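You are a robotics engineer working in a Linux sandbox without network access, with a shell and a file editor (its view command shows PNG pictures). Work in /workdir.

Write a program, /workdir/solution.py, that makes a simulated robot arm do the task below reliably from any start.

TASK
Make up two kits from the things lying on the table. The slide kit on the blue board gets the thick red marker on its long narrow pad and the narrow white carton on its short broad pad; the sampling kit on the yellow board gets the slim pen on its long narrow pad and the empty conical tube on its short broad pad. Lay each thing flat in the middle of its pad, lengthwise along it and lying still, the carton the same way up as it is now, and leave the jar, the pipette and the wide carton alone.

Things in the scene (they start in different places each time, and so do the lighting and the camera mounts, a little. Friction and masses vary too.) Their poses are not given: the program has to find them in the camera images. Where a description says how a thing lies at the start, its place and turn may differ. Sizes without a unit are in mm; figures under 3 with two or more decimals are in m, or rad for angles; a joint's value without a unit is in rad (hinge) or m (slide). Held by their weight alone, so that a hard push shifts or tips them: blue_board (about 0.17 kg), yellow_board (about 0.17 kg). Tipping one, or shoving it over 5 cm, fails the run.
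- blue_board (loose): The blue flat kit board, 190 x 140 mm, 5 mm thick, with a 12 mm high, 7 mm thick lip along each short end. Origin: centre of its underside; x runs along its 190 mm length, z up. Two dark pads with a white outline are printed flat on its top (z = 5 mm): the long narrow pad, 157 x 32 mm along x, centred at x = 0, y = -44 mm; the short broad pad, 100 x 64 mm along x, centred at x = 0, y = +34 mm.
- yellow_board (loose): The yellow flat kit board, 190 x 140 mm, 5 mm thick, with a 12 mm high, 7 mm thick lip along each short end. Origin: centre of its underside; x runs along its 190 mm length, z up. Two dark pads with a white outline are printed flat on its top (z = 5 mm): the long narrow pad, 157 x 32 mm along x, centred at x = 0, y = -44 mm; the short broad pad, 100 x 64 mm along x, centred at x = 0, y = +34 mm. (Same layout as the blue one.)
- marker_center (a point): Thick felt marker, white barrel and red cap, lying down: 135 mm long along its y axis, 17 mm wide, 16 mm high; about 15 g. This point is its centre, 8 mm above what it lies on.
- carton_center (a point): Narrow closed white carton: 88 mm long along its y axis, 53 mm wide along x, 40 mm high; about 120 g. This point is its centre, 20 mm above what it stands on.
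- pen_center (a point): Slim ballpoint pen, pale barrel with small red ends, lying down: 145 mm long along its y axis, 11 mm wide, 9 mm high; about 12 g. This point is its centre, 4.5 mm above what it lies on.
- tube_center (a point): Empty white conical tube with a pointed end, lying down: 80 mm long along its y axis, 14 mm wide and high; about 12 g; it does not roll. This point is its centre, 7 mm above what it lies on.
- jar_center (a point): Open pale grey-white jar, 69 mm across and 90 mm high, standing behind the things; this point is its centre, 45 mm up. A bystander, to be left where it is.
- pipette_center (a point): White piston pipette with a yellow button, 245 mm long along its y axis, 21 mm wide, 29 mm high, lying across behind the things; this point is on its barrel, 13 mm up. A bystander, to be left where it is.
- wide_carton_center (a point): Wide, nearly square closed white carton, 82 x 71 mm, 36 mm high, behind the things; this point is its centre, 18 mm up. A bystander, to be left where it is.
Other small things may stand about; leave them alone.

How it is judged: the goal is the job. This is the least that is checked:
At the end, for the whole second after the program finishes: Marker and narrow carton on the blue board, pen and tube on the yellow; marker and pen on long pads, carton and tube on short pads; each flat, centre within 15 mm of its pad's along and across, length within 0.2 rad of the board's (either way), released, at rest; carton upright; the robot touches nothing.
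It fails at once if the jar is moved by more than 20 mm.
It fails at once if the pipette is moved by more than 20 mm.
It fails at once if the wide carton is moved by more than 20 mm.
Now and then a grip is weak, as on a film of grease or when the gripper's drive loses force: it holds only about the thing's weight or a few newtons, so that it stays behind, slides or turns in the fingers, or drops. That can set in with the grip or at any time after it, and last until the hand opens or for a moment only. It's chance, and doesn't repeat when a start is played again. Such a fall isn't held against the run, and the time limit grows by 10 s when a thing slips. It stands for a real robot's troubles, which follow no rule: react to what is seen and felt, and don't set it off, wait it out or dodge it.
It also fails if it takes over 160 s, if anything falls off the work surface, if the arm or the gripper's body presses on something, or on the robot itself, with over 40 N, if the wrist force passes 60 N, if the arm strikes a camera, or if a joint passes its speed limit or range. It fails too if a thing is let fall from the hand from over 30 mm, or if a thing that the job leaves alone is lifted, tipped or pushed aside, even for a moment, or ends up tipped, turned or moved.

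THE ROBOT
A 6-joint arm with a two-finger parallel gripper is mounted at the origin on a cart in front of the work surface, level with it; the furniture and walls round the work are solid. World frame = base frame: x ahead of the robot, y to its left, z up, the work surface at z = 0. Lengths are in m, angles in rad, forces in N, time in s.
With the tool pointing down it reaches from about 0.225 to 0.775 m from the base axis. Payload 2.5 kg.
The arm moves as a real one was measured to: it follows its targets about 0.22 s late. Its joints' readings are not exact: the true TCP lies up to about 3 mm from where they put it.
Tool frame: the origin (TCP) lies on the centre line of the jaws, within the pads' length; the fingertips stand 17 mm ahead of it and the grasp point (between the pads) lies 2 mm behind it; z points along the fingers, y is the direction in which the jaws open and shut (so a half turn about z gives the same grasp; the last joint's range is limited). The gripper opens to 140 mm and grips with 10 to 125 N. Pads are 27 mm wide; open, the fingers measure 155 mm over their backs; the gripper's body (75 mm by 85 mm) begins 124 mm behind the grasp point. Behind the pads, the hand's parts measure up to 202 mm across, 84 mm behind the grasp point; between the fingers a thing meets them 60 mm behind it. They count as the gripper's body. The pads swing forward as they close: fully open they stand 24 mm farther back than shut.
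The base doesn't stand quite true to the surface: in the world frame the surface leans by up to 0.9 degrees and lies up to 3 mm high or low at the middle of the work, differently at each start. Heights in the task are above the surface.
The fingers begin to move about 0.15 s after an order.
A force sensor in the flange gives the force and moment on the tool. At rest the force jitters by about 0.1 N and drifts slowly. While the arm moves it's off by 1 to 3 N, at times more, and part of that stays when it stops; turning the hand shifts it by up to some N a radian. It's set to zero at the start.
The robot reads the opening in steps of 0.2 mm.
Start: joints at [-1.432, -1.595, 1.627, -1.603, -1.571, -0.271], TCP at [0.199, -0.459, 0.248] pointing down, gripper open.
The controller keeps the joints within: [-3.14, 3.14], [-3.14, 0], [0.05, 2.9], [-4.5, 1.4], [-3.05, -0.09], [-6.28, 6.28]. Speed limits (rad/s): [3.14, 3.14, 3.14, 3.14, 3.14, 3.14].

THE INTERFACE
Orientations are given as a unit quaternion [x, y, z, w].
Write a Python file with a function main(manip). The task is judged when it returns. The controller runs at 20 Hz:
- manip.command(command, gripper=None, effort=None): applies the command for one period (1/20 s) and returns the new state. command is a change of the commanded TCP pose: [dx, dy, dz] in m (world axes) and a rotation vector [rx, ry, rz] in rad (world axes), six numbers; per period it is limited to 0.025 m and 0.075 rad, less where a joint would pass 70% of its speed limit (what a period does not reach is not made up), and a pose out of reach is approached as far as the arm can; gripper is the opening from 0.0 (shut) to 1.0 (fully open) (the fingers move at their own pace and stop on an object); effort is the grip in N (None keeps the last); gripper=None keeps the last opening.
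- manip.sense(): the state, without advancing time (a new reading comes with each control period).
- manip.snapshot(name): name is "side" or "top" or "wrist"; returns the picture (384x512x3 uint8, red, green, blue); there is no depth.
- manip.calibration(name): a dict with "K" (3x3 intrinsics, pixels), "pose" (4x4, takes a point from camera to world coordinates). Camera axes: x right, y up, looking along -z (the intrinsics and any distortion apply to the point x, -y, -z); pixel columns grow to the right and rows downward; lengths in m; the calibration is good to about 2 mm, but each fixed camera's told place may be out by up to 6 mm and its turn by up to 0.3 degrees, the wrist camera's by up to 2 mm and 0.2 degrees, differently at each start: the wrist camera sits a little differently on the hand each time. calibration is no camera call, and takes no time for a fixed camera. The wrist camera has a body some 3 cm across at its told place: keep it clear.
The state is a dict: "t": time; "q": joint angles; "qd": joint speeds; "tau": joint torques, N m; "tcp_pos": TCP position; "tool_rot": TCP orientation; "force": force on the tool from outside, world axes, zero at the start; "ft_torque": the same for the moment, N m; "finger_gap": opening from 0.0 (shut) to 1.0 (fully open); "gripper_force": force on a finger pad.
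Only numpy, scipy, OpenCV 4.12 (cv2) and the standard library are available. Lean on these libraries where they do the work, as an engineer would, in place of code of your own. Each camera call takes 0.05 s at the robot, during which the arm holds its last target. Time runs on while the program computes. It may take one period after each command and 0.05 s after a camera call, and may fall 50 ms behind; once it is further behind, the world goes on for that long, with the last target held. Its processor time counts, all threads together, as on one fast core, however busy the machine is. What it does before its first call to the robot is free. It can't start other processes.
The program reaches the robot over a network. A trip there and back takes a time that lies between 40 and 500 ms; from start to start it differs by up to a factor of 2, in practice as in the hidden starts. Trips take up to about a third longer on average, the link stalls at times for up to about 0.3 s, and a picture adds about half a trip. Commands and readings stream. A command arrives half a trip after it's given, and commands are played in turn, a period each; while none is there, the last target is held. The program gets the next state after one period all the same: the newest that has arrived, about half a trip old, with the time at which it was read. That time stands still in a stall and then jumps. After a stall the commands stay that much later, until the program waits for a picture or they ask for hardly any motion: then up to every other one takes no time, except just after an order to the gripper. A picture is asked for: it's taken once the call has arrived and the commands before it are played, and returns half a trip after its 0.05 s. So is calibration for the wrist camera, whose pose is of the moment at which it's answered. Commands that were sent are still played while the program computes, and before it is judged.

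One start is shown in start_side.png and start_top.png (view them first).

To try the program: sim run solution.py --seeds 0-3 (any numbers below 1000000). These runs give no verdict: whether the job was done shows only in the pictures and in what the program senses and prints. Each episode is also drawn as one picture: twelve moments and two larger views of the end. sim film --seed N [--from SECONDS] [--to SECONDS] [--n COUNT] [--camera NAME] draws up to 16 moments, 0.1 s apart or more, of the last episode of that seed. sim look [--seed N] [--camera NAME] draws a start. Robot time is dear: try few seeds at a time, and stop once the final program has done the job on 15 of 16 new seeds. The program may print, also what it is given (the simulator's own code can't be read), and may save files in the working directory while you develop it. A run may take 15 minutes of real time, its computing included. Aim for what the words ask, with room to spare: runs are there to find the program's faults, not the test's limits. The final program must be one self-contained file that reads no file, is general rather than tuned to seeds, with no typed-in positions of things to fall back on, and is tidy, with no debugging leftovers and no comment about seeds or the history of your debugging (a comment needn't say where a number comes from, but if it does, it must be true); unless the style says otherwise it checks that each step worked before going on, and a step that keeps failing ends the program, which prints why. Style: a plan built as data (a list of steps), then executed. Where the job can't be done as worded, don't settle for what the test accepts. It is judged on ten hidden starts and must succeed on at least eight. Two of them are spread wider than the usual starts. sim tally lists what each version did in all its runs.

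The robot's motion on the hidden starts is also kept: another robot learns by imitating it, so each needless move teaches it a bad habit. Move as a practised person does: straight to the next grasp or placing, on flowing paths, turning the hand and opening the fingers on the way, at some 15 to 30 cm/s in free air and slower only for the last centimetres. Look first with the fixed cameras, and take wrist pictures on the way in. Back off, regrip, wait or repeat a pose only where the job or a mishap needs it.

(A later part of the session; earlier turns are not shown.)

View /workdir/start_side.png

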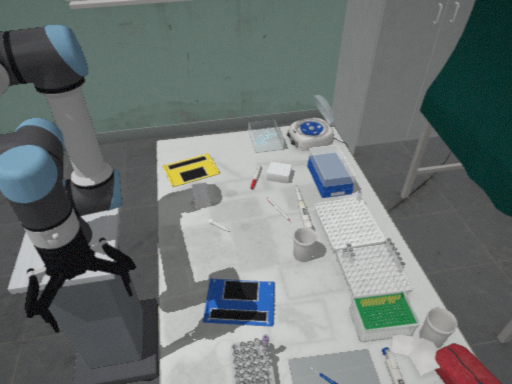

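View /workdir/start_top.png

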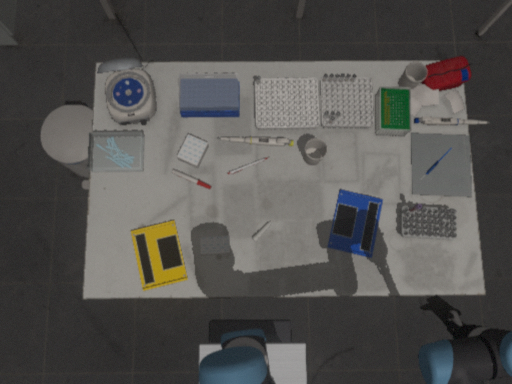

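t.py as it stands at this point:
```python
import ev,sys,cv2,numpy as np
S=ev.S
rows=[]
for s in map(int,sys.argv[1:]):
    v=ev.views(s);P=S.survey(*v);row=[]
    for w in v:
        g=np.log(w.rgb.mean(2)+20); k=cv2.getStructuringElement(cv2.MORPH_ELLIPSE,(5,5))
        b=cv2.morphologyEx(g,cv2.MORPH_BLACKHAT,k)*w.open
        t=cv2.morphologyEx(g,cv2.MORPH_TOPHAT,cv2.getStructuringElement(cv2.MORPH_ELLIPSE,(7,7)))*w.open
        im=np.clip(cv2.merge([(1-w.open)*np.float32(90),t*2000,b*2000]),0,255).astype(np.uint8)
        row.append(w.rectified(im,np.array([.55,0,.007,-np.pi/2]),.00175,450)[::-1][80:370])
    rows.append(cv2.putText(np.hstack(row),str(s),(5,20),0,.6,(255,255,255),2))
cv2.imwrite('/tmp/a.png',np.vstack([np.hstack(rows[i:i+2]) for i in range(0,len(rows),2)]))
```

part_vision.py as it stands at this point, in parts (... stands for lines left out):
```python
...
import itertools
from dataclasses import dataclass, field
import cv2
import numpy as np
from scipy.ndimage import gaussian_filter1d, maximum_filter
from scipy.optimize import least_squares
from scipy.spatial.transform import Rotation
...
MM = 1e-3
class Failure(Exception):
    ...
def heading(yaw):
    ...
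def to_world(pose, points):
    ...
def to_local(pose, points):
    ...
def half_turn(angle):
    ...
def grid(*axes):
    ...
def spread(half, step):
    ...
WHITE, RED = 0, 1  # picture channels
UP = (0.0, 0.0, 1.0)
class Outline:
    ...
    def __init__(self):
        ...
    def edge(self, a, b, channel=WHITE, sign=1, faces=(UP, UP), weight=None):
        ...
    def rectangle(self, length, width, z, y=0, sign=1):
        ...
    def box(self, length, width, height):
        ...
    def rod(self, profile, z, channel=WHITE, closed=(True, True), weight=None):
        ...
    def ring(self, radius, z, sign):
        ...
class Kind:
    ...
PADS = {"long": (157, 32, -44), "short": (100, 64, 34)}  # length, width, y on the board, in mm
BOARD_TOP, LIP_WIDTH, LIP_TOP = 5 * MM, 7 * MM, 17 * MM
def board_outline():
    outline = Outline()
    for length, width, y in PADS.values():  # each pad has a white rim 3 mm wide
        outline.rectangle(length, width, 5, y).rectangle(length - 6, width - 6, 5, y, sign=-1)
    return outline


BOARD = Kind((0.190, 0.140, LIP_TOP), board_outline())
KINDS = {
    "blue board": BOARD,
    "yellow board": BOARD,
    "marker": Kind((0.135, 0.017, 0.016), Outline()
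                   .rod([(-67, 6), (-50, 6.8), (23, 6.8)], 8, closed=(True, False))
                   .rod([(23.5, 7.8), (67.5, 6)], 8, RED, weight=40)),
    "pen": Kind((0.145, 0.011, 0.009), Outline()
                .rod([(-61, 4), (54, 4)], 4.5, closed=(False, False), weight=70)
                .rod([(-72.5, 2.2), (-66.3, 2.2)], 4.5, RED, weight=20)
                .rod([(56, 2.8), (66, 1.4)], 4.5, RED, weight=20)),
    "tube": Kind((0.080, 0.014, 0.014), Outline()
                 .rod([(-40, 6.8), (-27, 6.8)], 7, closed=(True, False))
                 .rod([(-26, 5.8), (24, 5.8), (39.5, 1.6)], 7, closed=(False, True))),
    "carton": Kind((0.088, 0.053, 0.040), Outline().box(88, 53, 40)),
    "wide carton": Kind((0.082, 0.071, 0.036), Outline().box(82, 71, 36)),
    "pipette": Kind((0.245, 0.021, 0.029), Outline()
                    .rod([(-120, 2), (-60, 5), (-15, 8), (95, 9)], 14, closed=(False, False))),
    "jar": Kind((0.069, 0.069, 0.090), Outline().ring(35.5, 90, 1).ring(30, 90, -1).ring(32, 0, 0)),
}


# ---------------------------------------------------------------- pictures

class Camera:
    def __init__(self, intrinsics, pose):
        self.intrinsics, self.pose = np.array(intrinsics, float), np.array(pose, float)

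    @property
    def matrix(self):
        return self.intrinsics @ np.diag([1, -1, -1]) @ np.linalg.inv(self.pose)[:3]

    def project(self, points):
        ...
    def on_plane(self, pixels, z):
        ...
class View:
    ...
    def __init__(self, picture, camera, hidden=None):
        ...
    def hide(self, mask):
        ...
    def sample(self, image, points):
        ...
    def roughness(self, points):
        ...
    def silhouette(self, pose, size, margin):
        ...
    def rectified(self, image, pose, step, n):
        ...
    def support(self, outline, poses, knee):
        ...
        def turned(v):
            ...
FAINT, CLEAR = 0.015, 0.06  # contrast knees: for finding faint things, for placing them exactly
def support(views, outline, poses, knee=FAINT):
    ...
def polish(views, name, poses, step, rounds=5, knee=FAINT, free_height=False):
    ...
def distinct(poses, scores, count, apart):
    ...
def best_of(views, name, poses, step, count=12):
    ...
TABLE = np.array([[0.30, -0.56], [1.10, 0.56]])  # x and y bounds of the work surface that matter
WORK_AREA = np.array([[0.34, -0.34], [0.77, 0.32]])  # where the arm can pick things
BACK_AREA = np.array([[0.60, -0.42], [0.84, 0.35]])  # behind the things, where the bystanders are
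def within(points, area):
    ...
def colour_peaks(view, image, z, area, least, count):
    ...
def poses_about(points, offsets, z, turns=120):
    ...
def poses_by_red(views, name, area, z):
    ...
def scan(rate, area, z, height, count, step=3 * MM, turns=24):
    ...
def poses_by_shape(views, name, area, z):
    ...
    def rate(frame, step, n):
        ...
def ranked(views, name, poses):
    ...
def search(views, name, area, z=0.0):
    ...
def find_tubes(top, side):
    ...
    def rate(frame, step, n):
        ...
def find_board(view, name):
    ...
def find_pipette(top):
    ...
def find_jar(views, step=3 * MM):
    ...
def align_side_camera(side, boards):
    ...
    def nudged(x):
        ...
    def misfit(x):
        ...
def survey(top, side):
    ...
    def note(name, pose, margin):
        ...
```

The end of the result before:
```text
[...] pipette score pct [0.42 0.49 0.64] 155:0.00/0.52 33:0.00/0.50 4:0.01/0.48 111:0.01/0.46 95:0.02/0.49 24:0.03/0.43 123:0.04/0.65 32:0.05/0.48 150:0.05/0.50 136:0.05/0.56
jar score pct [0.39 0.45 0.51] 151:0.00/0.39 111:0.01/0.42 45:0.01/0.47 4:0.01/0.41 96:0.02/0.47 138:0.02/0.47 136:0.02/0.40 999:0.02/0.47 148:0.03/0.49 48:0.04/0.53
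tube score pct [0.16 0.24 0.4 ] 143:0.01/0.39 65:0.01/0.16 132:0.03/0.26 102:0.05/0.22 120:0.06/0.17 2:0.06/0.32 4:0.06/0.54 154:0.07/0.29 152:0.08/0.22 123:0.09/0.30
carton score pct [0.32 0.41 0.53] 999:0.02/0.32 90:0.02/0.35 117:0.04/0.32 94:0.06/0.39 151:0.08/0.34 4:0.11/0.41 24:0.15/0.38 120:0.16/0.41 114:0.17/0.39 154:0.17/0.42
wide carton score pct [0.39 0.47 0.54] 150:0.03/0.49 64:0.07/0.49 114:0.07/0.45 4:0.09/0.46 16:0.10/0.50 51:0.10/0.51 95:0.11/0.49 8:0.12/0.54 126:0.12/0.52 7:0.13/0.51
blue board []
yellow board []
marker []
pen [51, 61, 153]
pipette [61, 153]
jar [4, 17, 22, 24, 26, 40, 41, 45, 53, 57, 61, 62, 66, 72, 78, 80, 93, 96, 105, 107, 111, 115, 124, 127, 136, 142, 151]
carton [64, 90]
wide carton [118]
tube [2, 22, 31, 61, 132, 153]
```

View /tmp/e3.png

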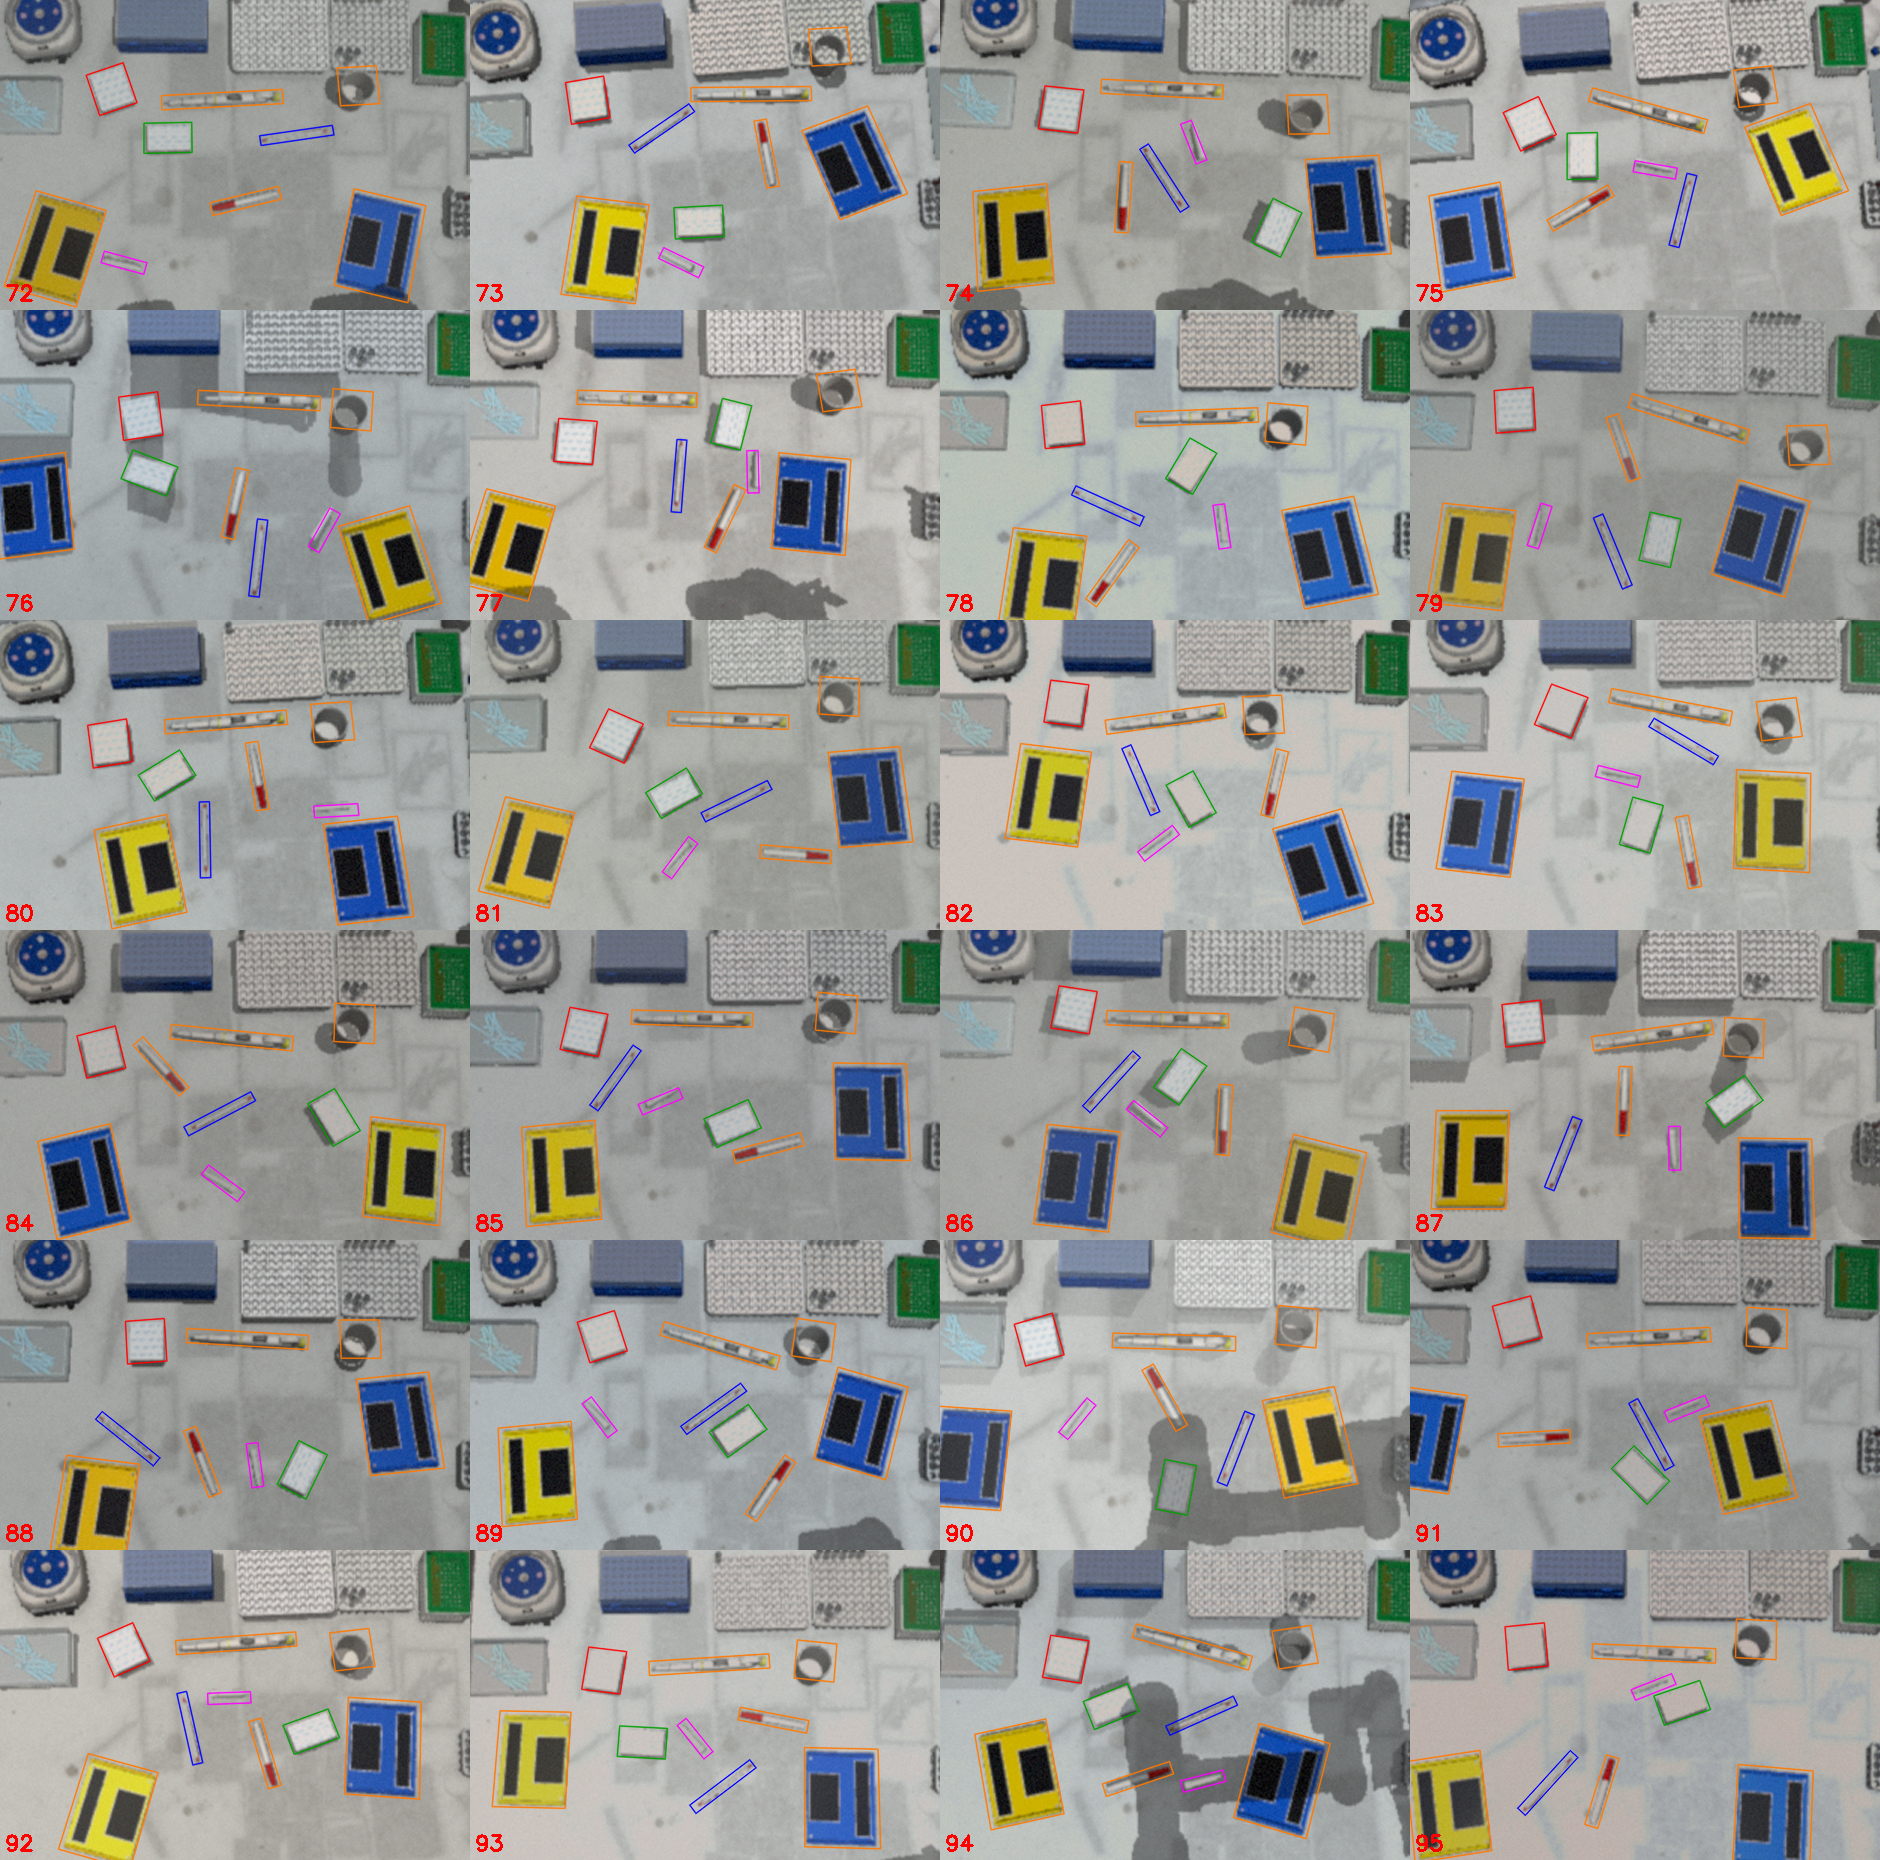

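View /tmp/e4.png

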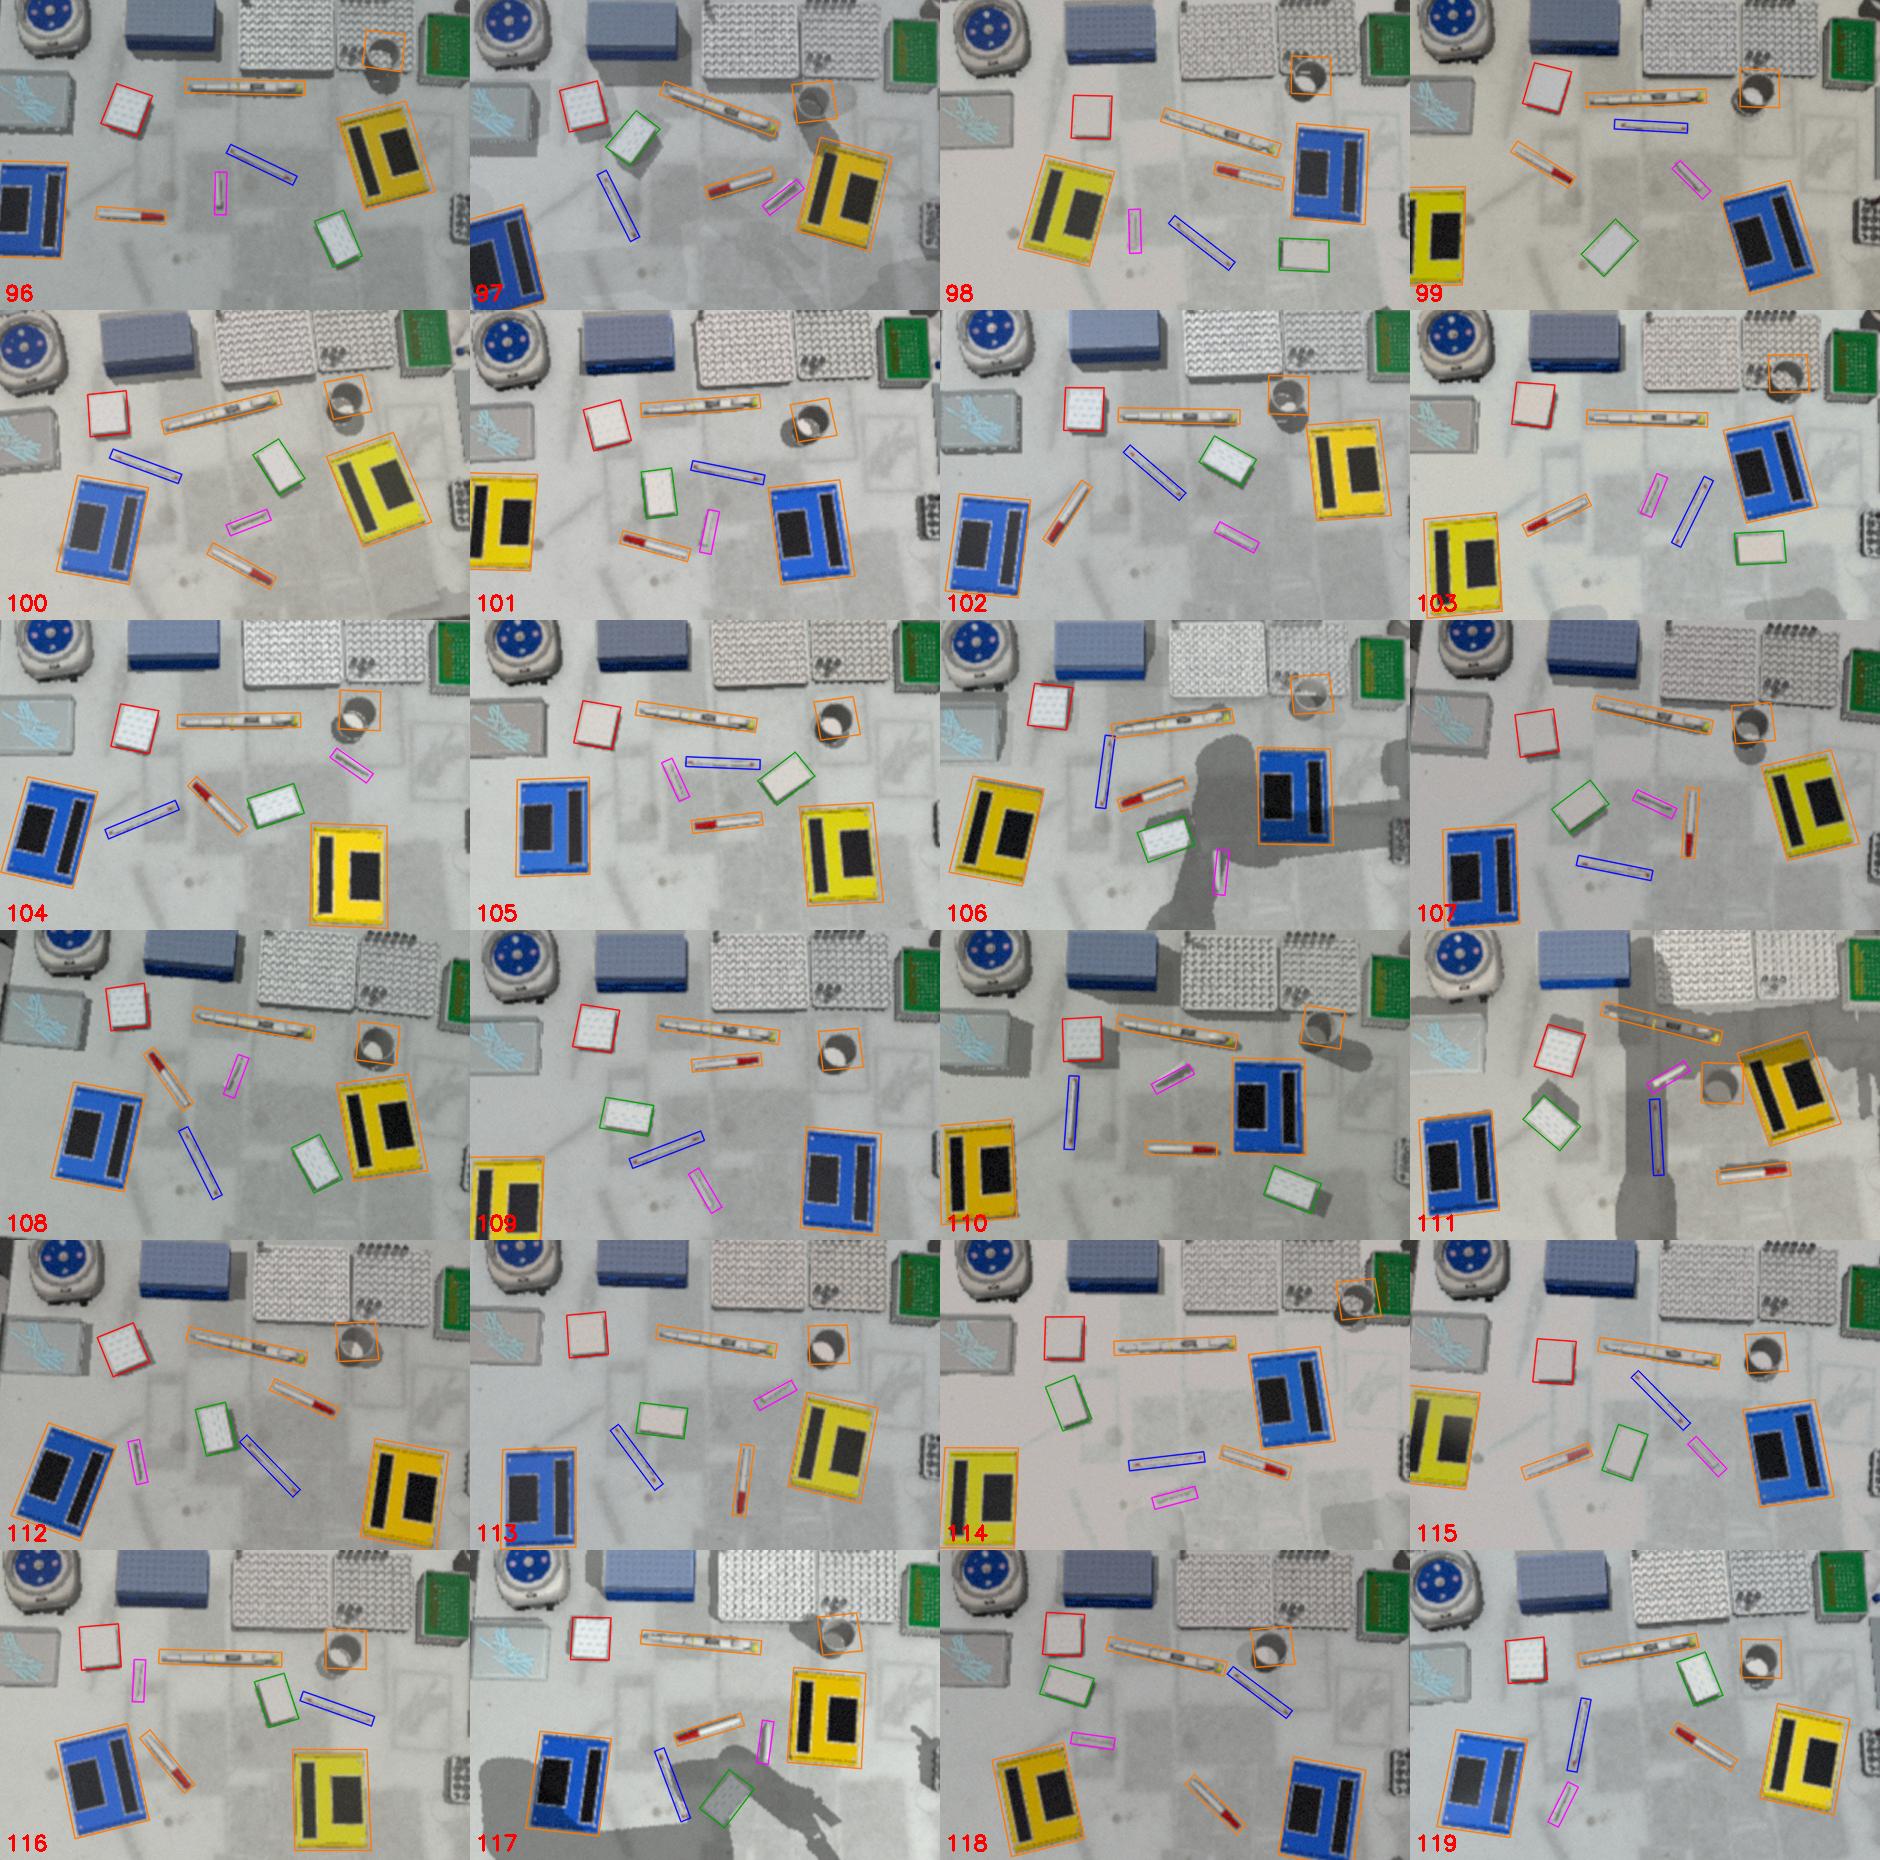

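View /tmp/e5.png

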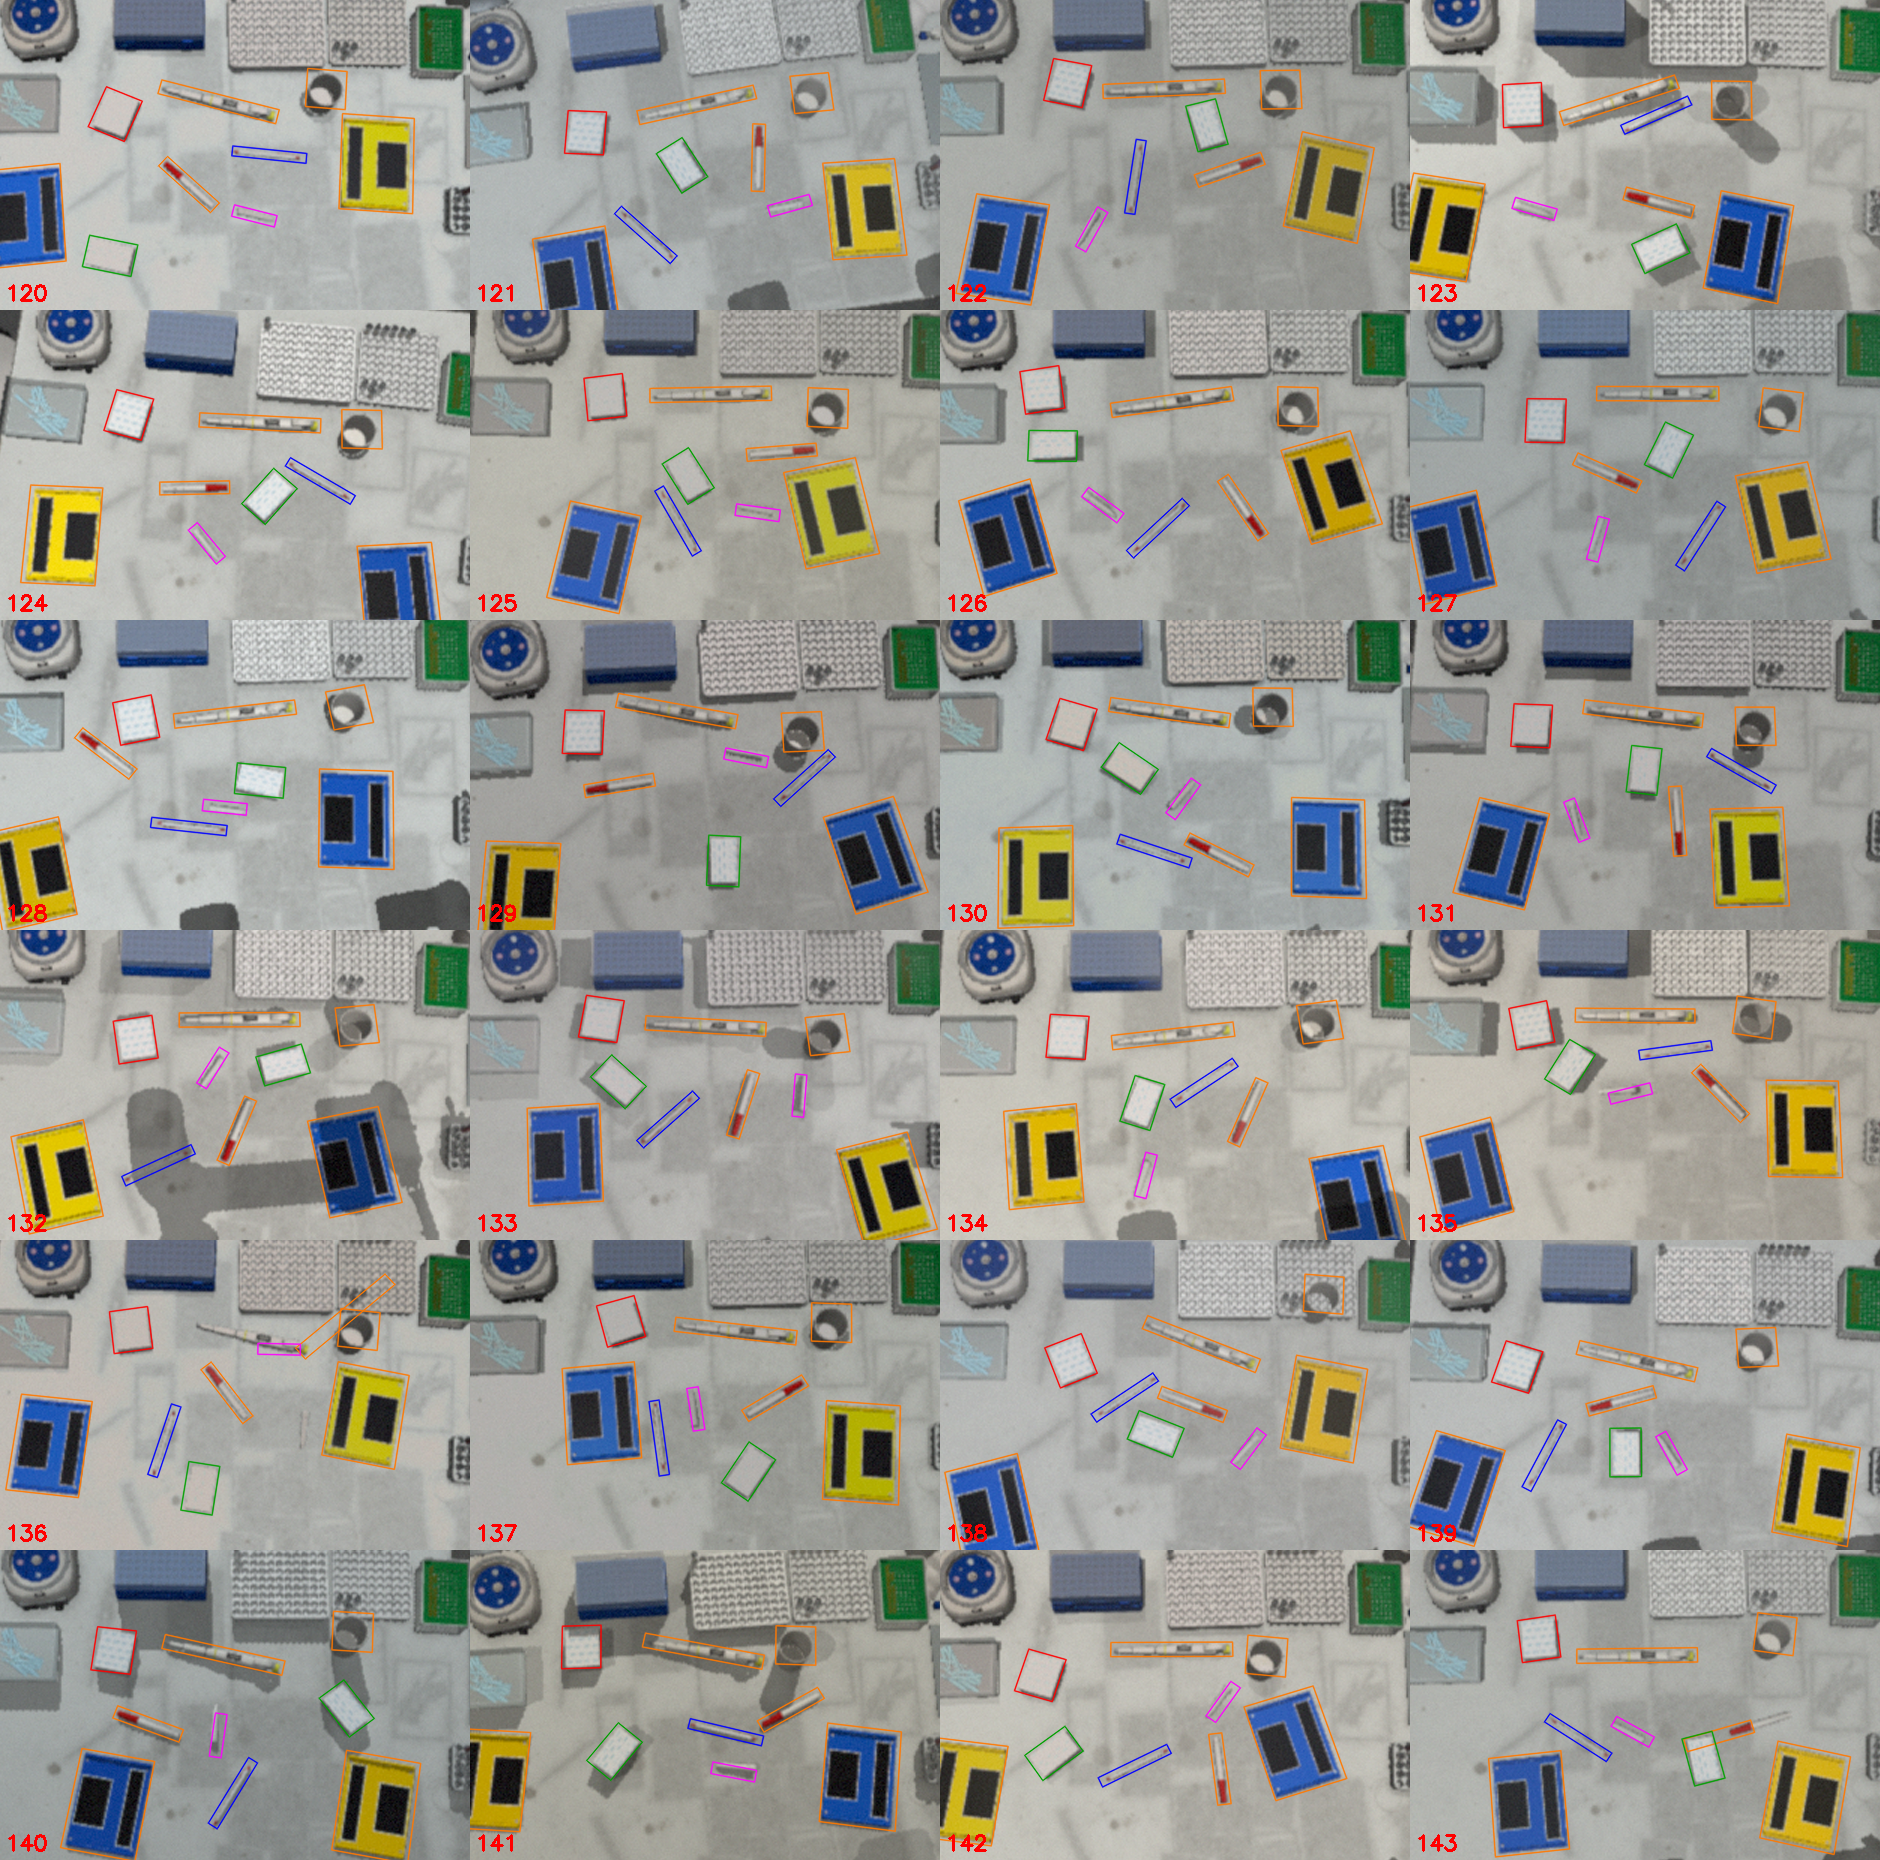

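```bash
cd /workdir; cat > t.py <<'E'
import cv2,numpy as np,pickle
from scipy.spatial.transform import Rotation as R
import part_vision as S
out,_=pickle.load(open('data/probe0.pkl','rb'))
ims=[]
for k in (2,5,6,9):
    o=out[k];s=o['s'];T=np.eye(4);T[:3,:3]=R.from_quat(s['tool_rot']).as_matrix();T[:3,3]=s['tcp_pos']
    cam=S.Camera(o['c']['K'],np.linalg.inv(T)@o['c']['pose']); print(cam.pose[:3].round(5),s['finger_gap'])
    im=(255*(o['im'][...,::-1]/255.)**.55).astype(np.uint8)
    r=.00025
    H=cam.matrix@np.array([[0,0,.0135],[r,0,-.115],[0,-r,.03],[0,0,1]])
    w=cv2.warpPerspective(im,H,(920,600),flags=cv2.INTER_CUBIC|cv2.WARP_INVERSE_MAP)
    for y in range(-110,111,10): cv2.line(w,(int((y+115)*4),0),(int((y+115)*4),600),(0,0,255) if y==0 else (0,160,0),1)
    for z in range(30,-120,-10): cv2.line(w,(0,(30-z)*4),(920,(30-z)*4),(0,0,255) if z==0 else (0,160,0),1)
    ims.append(w)
cv2.imwrite('/tmp/a.png',np.vstack([np.hstack(ims[:2]),np.hstack(ims[2:])]))
E
python3 t.py; sim film --seed 5 --from 6 --to 9.7 --n 4 --camera side
```

View /tmp/a.png

```text
[[-3.4000e-04  9.7822e-01  2.0758e-01  6.9010e-02]
 [ 1.0000e+00  4.0000e-04 -2.6000e-04 -6.4300e-03]
 [-3.4000e-04  2.0758e-01 -9.7822e-01 -2.0636e-01]] 0.9997499999999999
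[[-3.3000e-04  9.7822e-01  2.0757e-01  6.9010e-02]
 [ 1.0000e+00  3.9000e-04 -2.6000e-04 -6.4300e-03]
 [-3.3000e-04  2.0757e-01 -9.7822e-01 -2.0636e-01]] 0.3996785714285714
[[-3.3000e-04  9.7822e-01  2.0758e-01  6.9010e-02]
 [ 1.0000e+00  4.0000e-04 -2.6000e-04 -6.4300e-03]
 [-3.3000e-04  2.0758e-01 -9.7822e-01 -2.0636e-01]] 0.20039285714285712
[[-3.4000e-04  9.7822e-01  2.0758e-01  6.9010e-02]
 [ 1.0000e+00  4.0000e-04 -2.7000e-04 -6.4300e-03]
 [-3.4000e-04  2.0758e-01 -9.7822e-01 -2.0636e-01]] 0.0
picture: /workdir/pics/part_0_5.png
```

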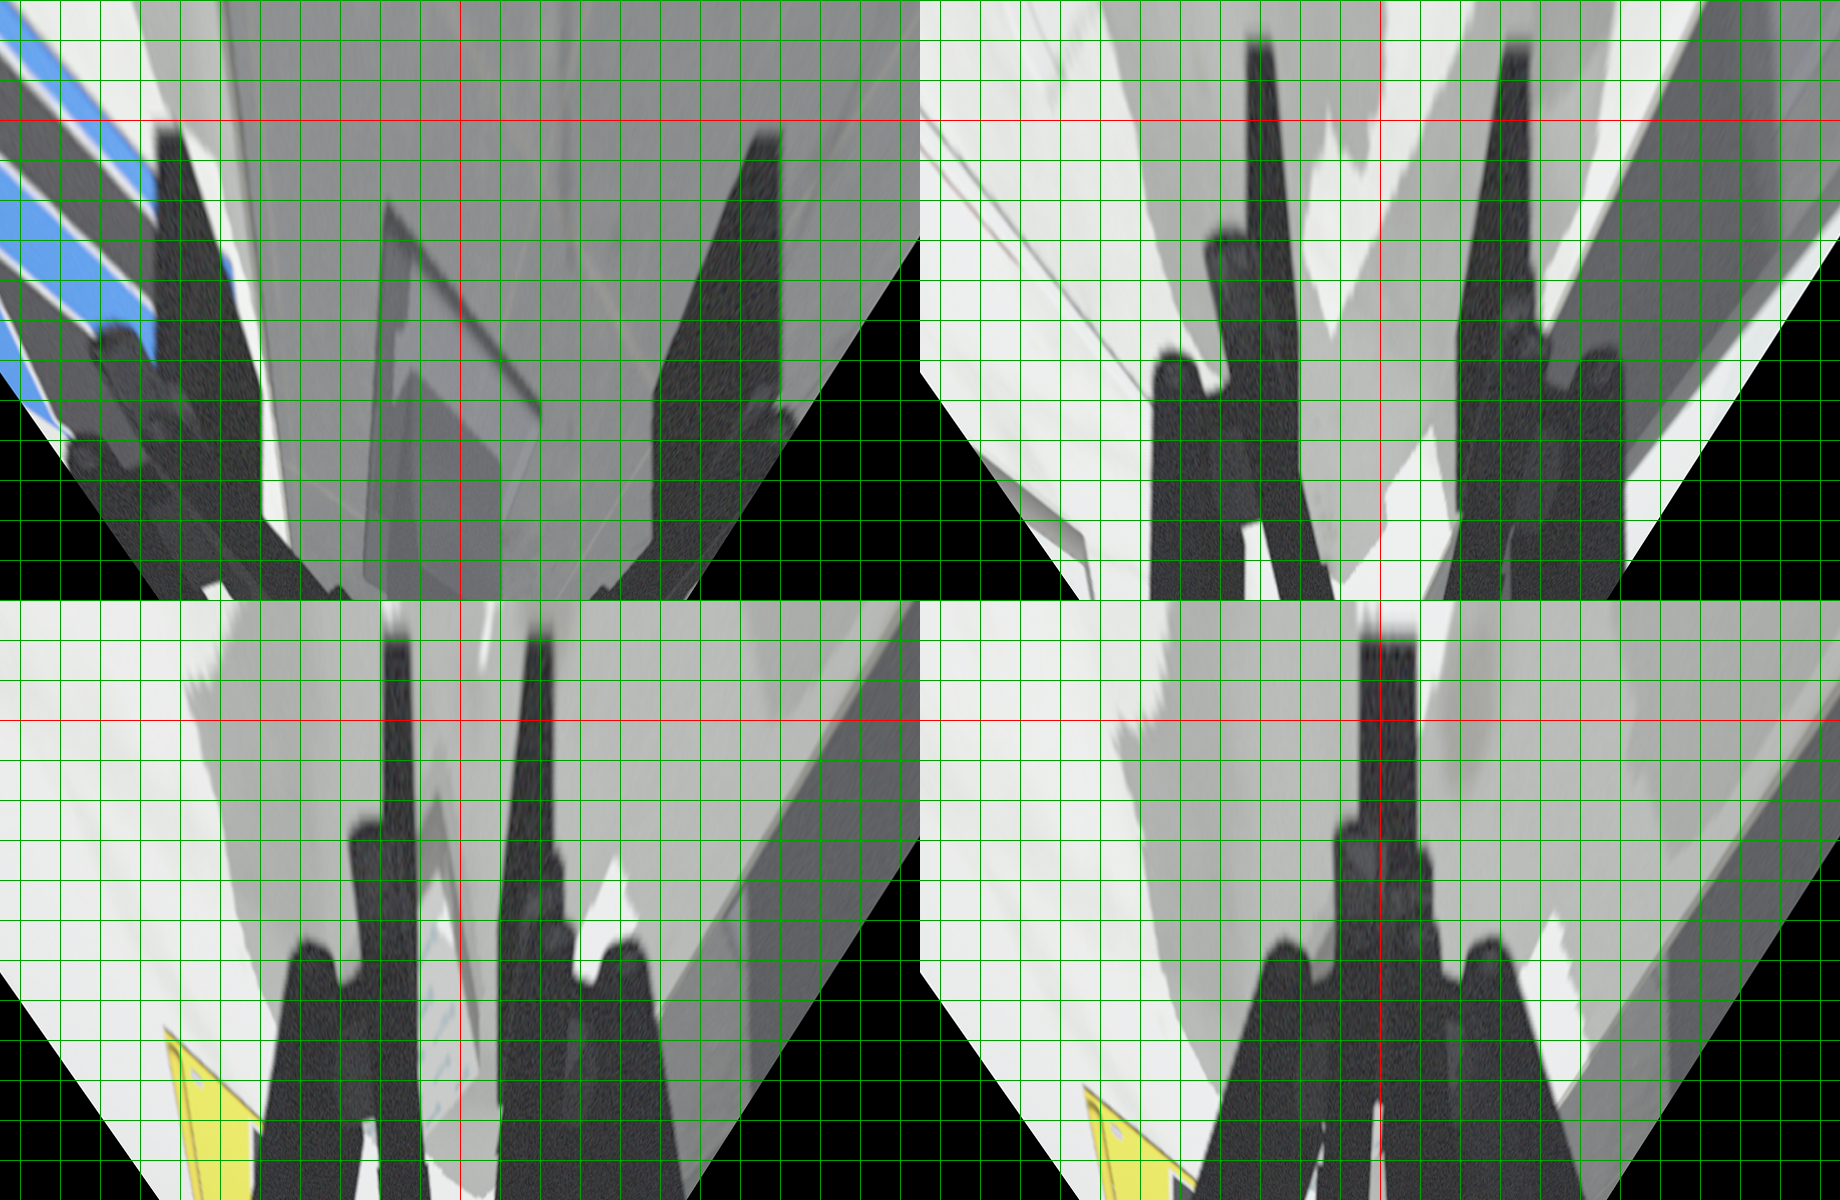

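```bash
cd /workdir; python3 - <<'E'
s=open('part_vision.py').read()
s=s.replace("""    "jar": Kind(""","""    "jar": Kind(""")
s=s.replace('''

# ---------------------------------------------------------------- pictures
''','''
# The hand, about the TCP: x along the jaws, y across them, z up.
FULL_GAP, FINGER_THICK, FINGER_WIDE = 0.140, 7.2 * MM, 0.027


def tip_drop(gap):
    """How far the fingertips stand below the TCP. They swing on links 100 mm long."""
    return 0.017 - 0.1 * (1 - np.sqrt(1 - (gap / 0.2 - 0.049) ** 2))


def open_fingers_outline():
    outline, z = Outline(), -tip_drop(FULL_GAP) / MM
    front, inner, outer = FINGER_WIDE / 2 / MM, FULL_GAP / 2 / MM, (FULL_GAP / 2 + FINGER_THICK) / MM
    for side in (-1, 1):
        rim = [(front, side * outer, z + 40), (front, side * outer, z), (front, side * inner, z), (-front, side * inner, z)]
        for a, b in zip(rim, rim[1:]):
            outline.edge(a, b, sign=side, weight=30)
    return outline


KINDS["fingers"] = Kind((0.155, 0.155, 0), open_fingers_outline())


def hand_solids(gap):
    """Convex sets of corners that together enclose the fingers, their links and the palm."""
    tip, inner = -tip_drop(gap), gap / 2
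    blade = grid((-0.0135, 0.0135), (inner, inner + FINGER_THICK), (tip, tip + 0.07))
    pin = grid((-0.0135, 0.021), (inner, inner + 0.016), (tip + 0.066, tip + 0.08))
    links = np.r_[grid((-0.015, 0.015), (inner, inner + 0.032), (tip + 0.072,)),
                  grid((-0.019, 0.019), (0.008, 0.066), (0.15,))]
    palm = grid((-0.04, 0.04), (-0.045, 0.045), (0.126, 0.16))
    return [solid * (1, side, 1) for solid in (blade, pin, links) for side in (-1, 1)] + [palm]


# ---------------------------------------------------------------- pictures
''')
open('part_vision.py','w').write(s)
E
cat > t.py <<'E'
import cv2,numpy as np,pickle
from scipy.spatial.transform import Rotation as R
import part_vision as S
np.set_printoptions(precision=2,suppress=True)
out,_=pickle.load(open('data/probe0.pkl','rb'))
def hand(s):
    T=np.eye(4);T[:3,:3]=R.from_quat(s['tool_rot']).as_matrix()@np.diag([1,-1,-1]);T[:3,3]=s['tcp_pos'];return T
o=out[2];mount=np.linalg.inv(hand(o['s']))@o['c']['pose'];K=o['c']['K']
v=S.View(o['im'],S.Camera(K,mount))
p,sc=S.best_of([v],'fingers',S.grid(S.spread(.003,.0005),S.spread(.003,.0005),S.spread(.003,.001),[0]),.0004,4)
p,sc=S.polish([v],'fingers',p[0],.0005,10,0.3,True);print(p*1000,sc)
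mount[:3,3]-=p[0,:3]
P=S.survey(*[S.View(o['im'],S.Camera(o['c']['K'],o['c']['pose'])) for o in out[:2]])
for n in P: print(n,P[n]*1000)
ims=[]
for k in (2,5,6,9):
    o=out[k];s=o['s'];cam=S.Camera(K,mount);m=np.zeros((384,512),np.uint8)
    for so in S.hand_solids(s['finger_gap']*.14): cv2.fillConvexPoly(m,cv2.convexHull(cam.project(so).round().astype(np.int32)),1)
    m=cv2.dilate(m,np.ones((5,5)))
    im=o['im'][...,::-1].copy(); im[m>0,2]=200; ims.append(im)
    v=S.View(o['im'],S.Camera(K,hand(s)@mount),m)
    for n in ('blue board','yellow board','pen','marker','tube'):
        p,sc=S.best_of([v],n,P[n]+S.grid(S.spread(.014,.001),S.spread(.014,.001),[0],S.spread(.06,.03)),.001,4)
        if sc[0]>.25:
            for knee in (.06,.3):
                p2,sc2=S.polish([v],n,p[0],.0007,10,knee,True);print(k,n,knee,p2*1000,sc[0],sc2)
cv2.imwrite('/tmp/a.png',cv2.resize(np.vstack([np.hstack(ims[:2]),np.hstack(ims[2:])]),None,fx=1.5,fy=1.5))
print(S.tip_drop(.035),S.tip_drop(.14))
E
python3 t.py
```

View /tmp/a.png

```text
[[ 1.03 -1.93 -0.17 -4.15]] [0.42]
blue board [ 398.81 -267.74    0.   6152.03]
yellow board [ 521.14  343.14    0.   2864.94]
marker [ 640.04 -196.94    0.     11.07]
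pen [ 602.59   65.44    0.   2759.57]
pipette [ 769.03  -20.27    0.   4626.39]
jar [ 788.4  -276.29    0.    -93.15]
wide carton [ 710.55  206.2     0.   2773.77]
carton [441.63 184.76   0.   993.57]
tube [560.76 -15.04   0.   654.5 ]
2 blue board 0.06 [[ 402.13 -270.17   -3.21 6161.76]] 0.555910799151218 [0.44]
2 blue board 0.3 [[ 401.57 -270.46   -2.44 6159.89]] 0.555910799151218 [0.22]
5 blue board 0.06 [[ 403.8  -269.     -1.41 6161.68]] 0.7825765396784421 [0.63]
5 blue board 0.3 [[ 403.92 -268.95   -1.04 6160.03]] 0.7825765396784421 [0.32]
5 pen 0.06 [[ 606.64   71.05   -3.06 2749.9 ]] 0.41065427694310935 [0.27]
5 pen 0.3 [[ 606.56   71.04   -2.94 2749.32]] 0.41065427694310935 [0.1]
5 marker 0.06 [[ 645.78 -195.43   -6.8    30.88]] 0.6816517406465307 [0.44]
5 marker 0.3 [[ 645.82 -195.62   -6.8    31.59]] 0.6816517406465307 [0.15]
5 tube 0.06 [[570.89  -7.4   -6.51 656.47]] 0.6512715656695582 [0.36]
5 tube 0.3 [[570.9   -7.38  -6.72 656.75]] 0.6512715656695582 [0.11]
6 pen 0.06 [[ 605.78   68.54    1.3  2771.87]] 0.7440799930812422 [0.44]
6 pen 0.3 [[ 605.6    68.52    1.58 2771.72]] 0.7440799930812422 [0.14]
6 tube 0.06 [[573.89  -8.99  -1.65 672.36]] 0.5111449195150269 [0.28]
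6 tube 0.3 [[573.84 -10.2   -6.09 698.56]] 0.5111449195150269 [0.1]
9 pen 0.06 [[ 605.66   68.41    2.03 2772.37]] 0.7540548462201442 [0.46]
9 pen 0.3 [[ 605.6    68.45    2.11 2772.16]] 0.7540548462201442 [0.15]
9 tube 0.06 [[562.03   0.05  -6.72 670.46]] 0.34644769779843915 [0.23]
9 tube 0.3 [[562.05  -0.05  -6.8  671.61]] 0.34644769779843915 [0.09]
0.01620302414745228 -0.007092227011985135
```

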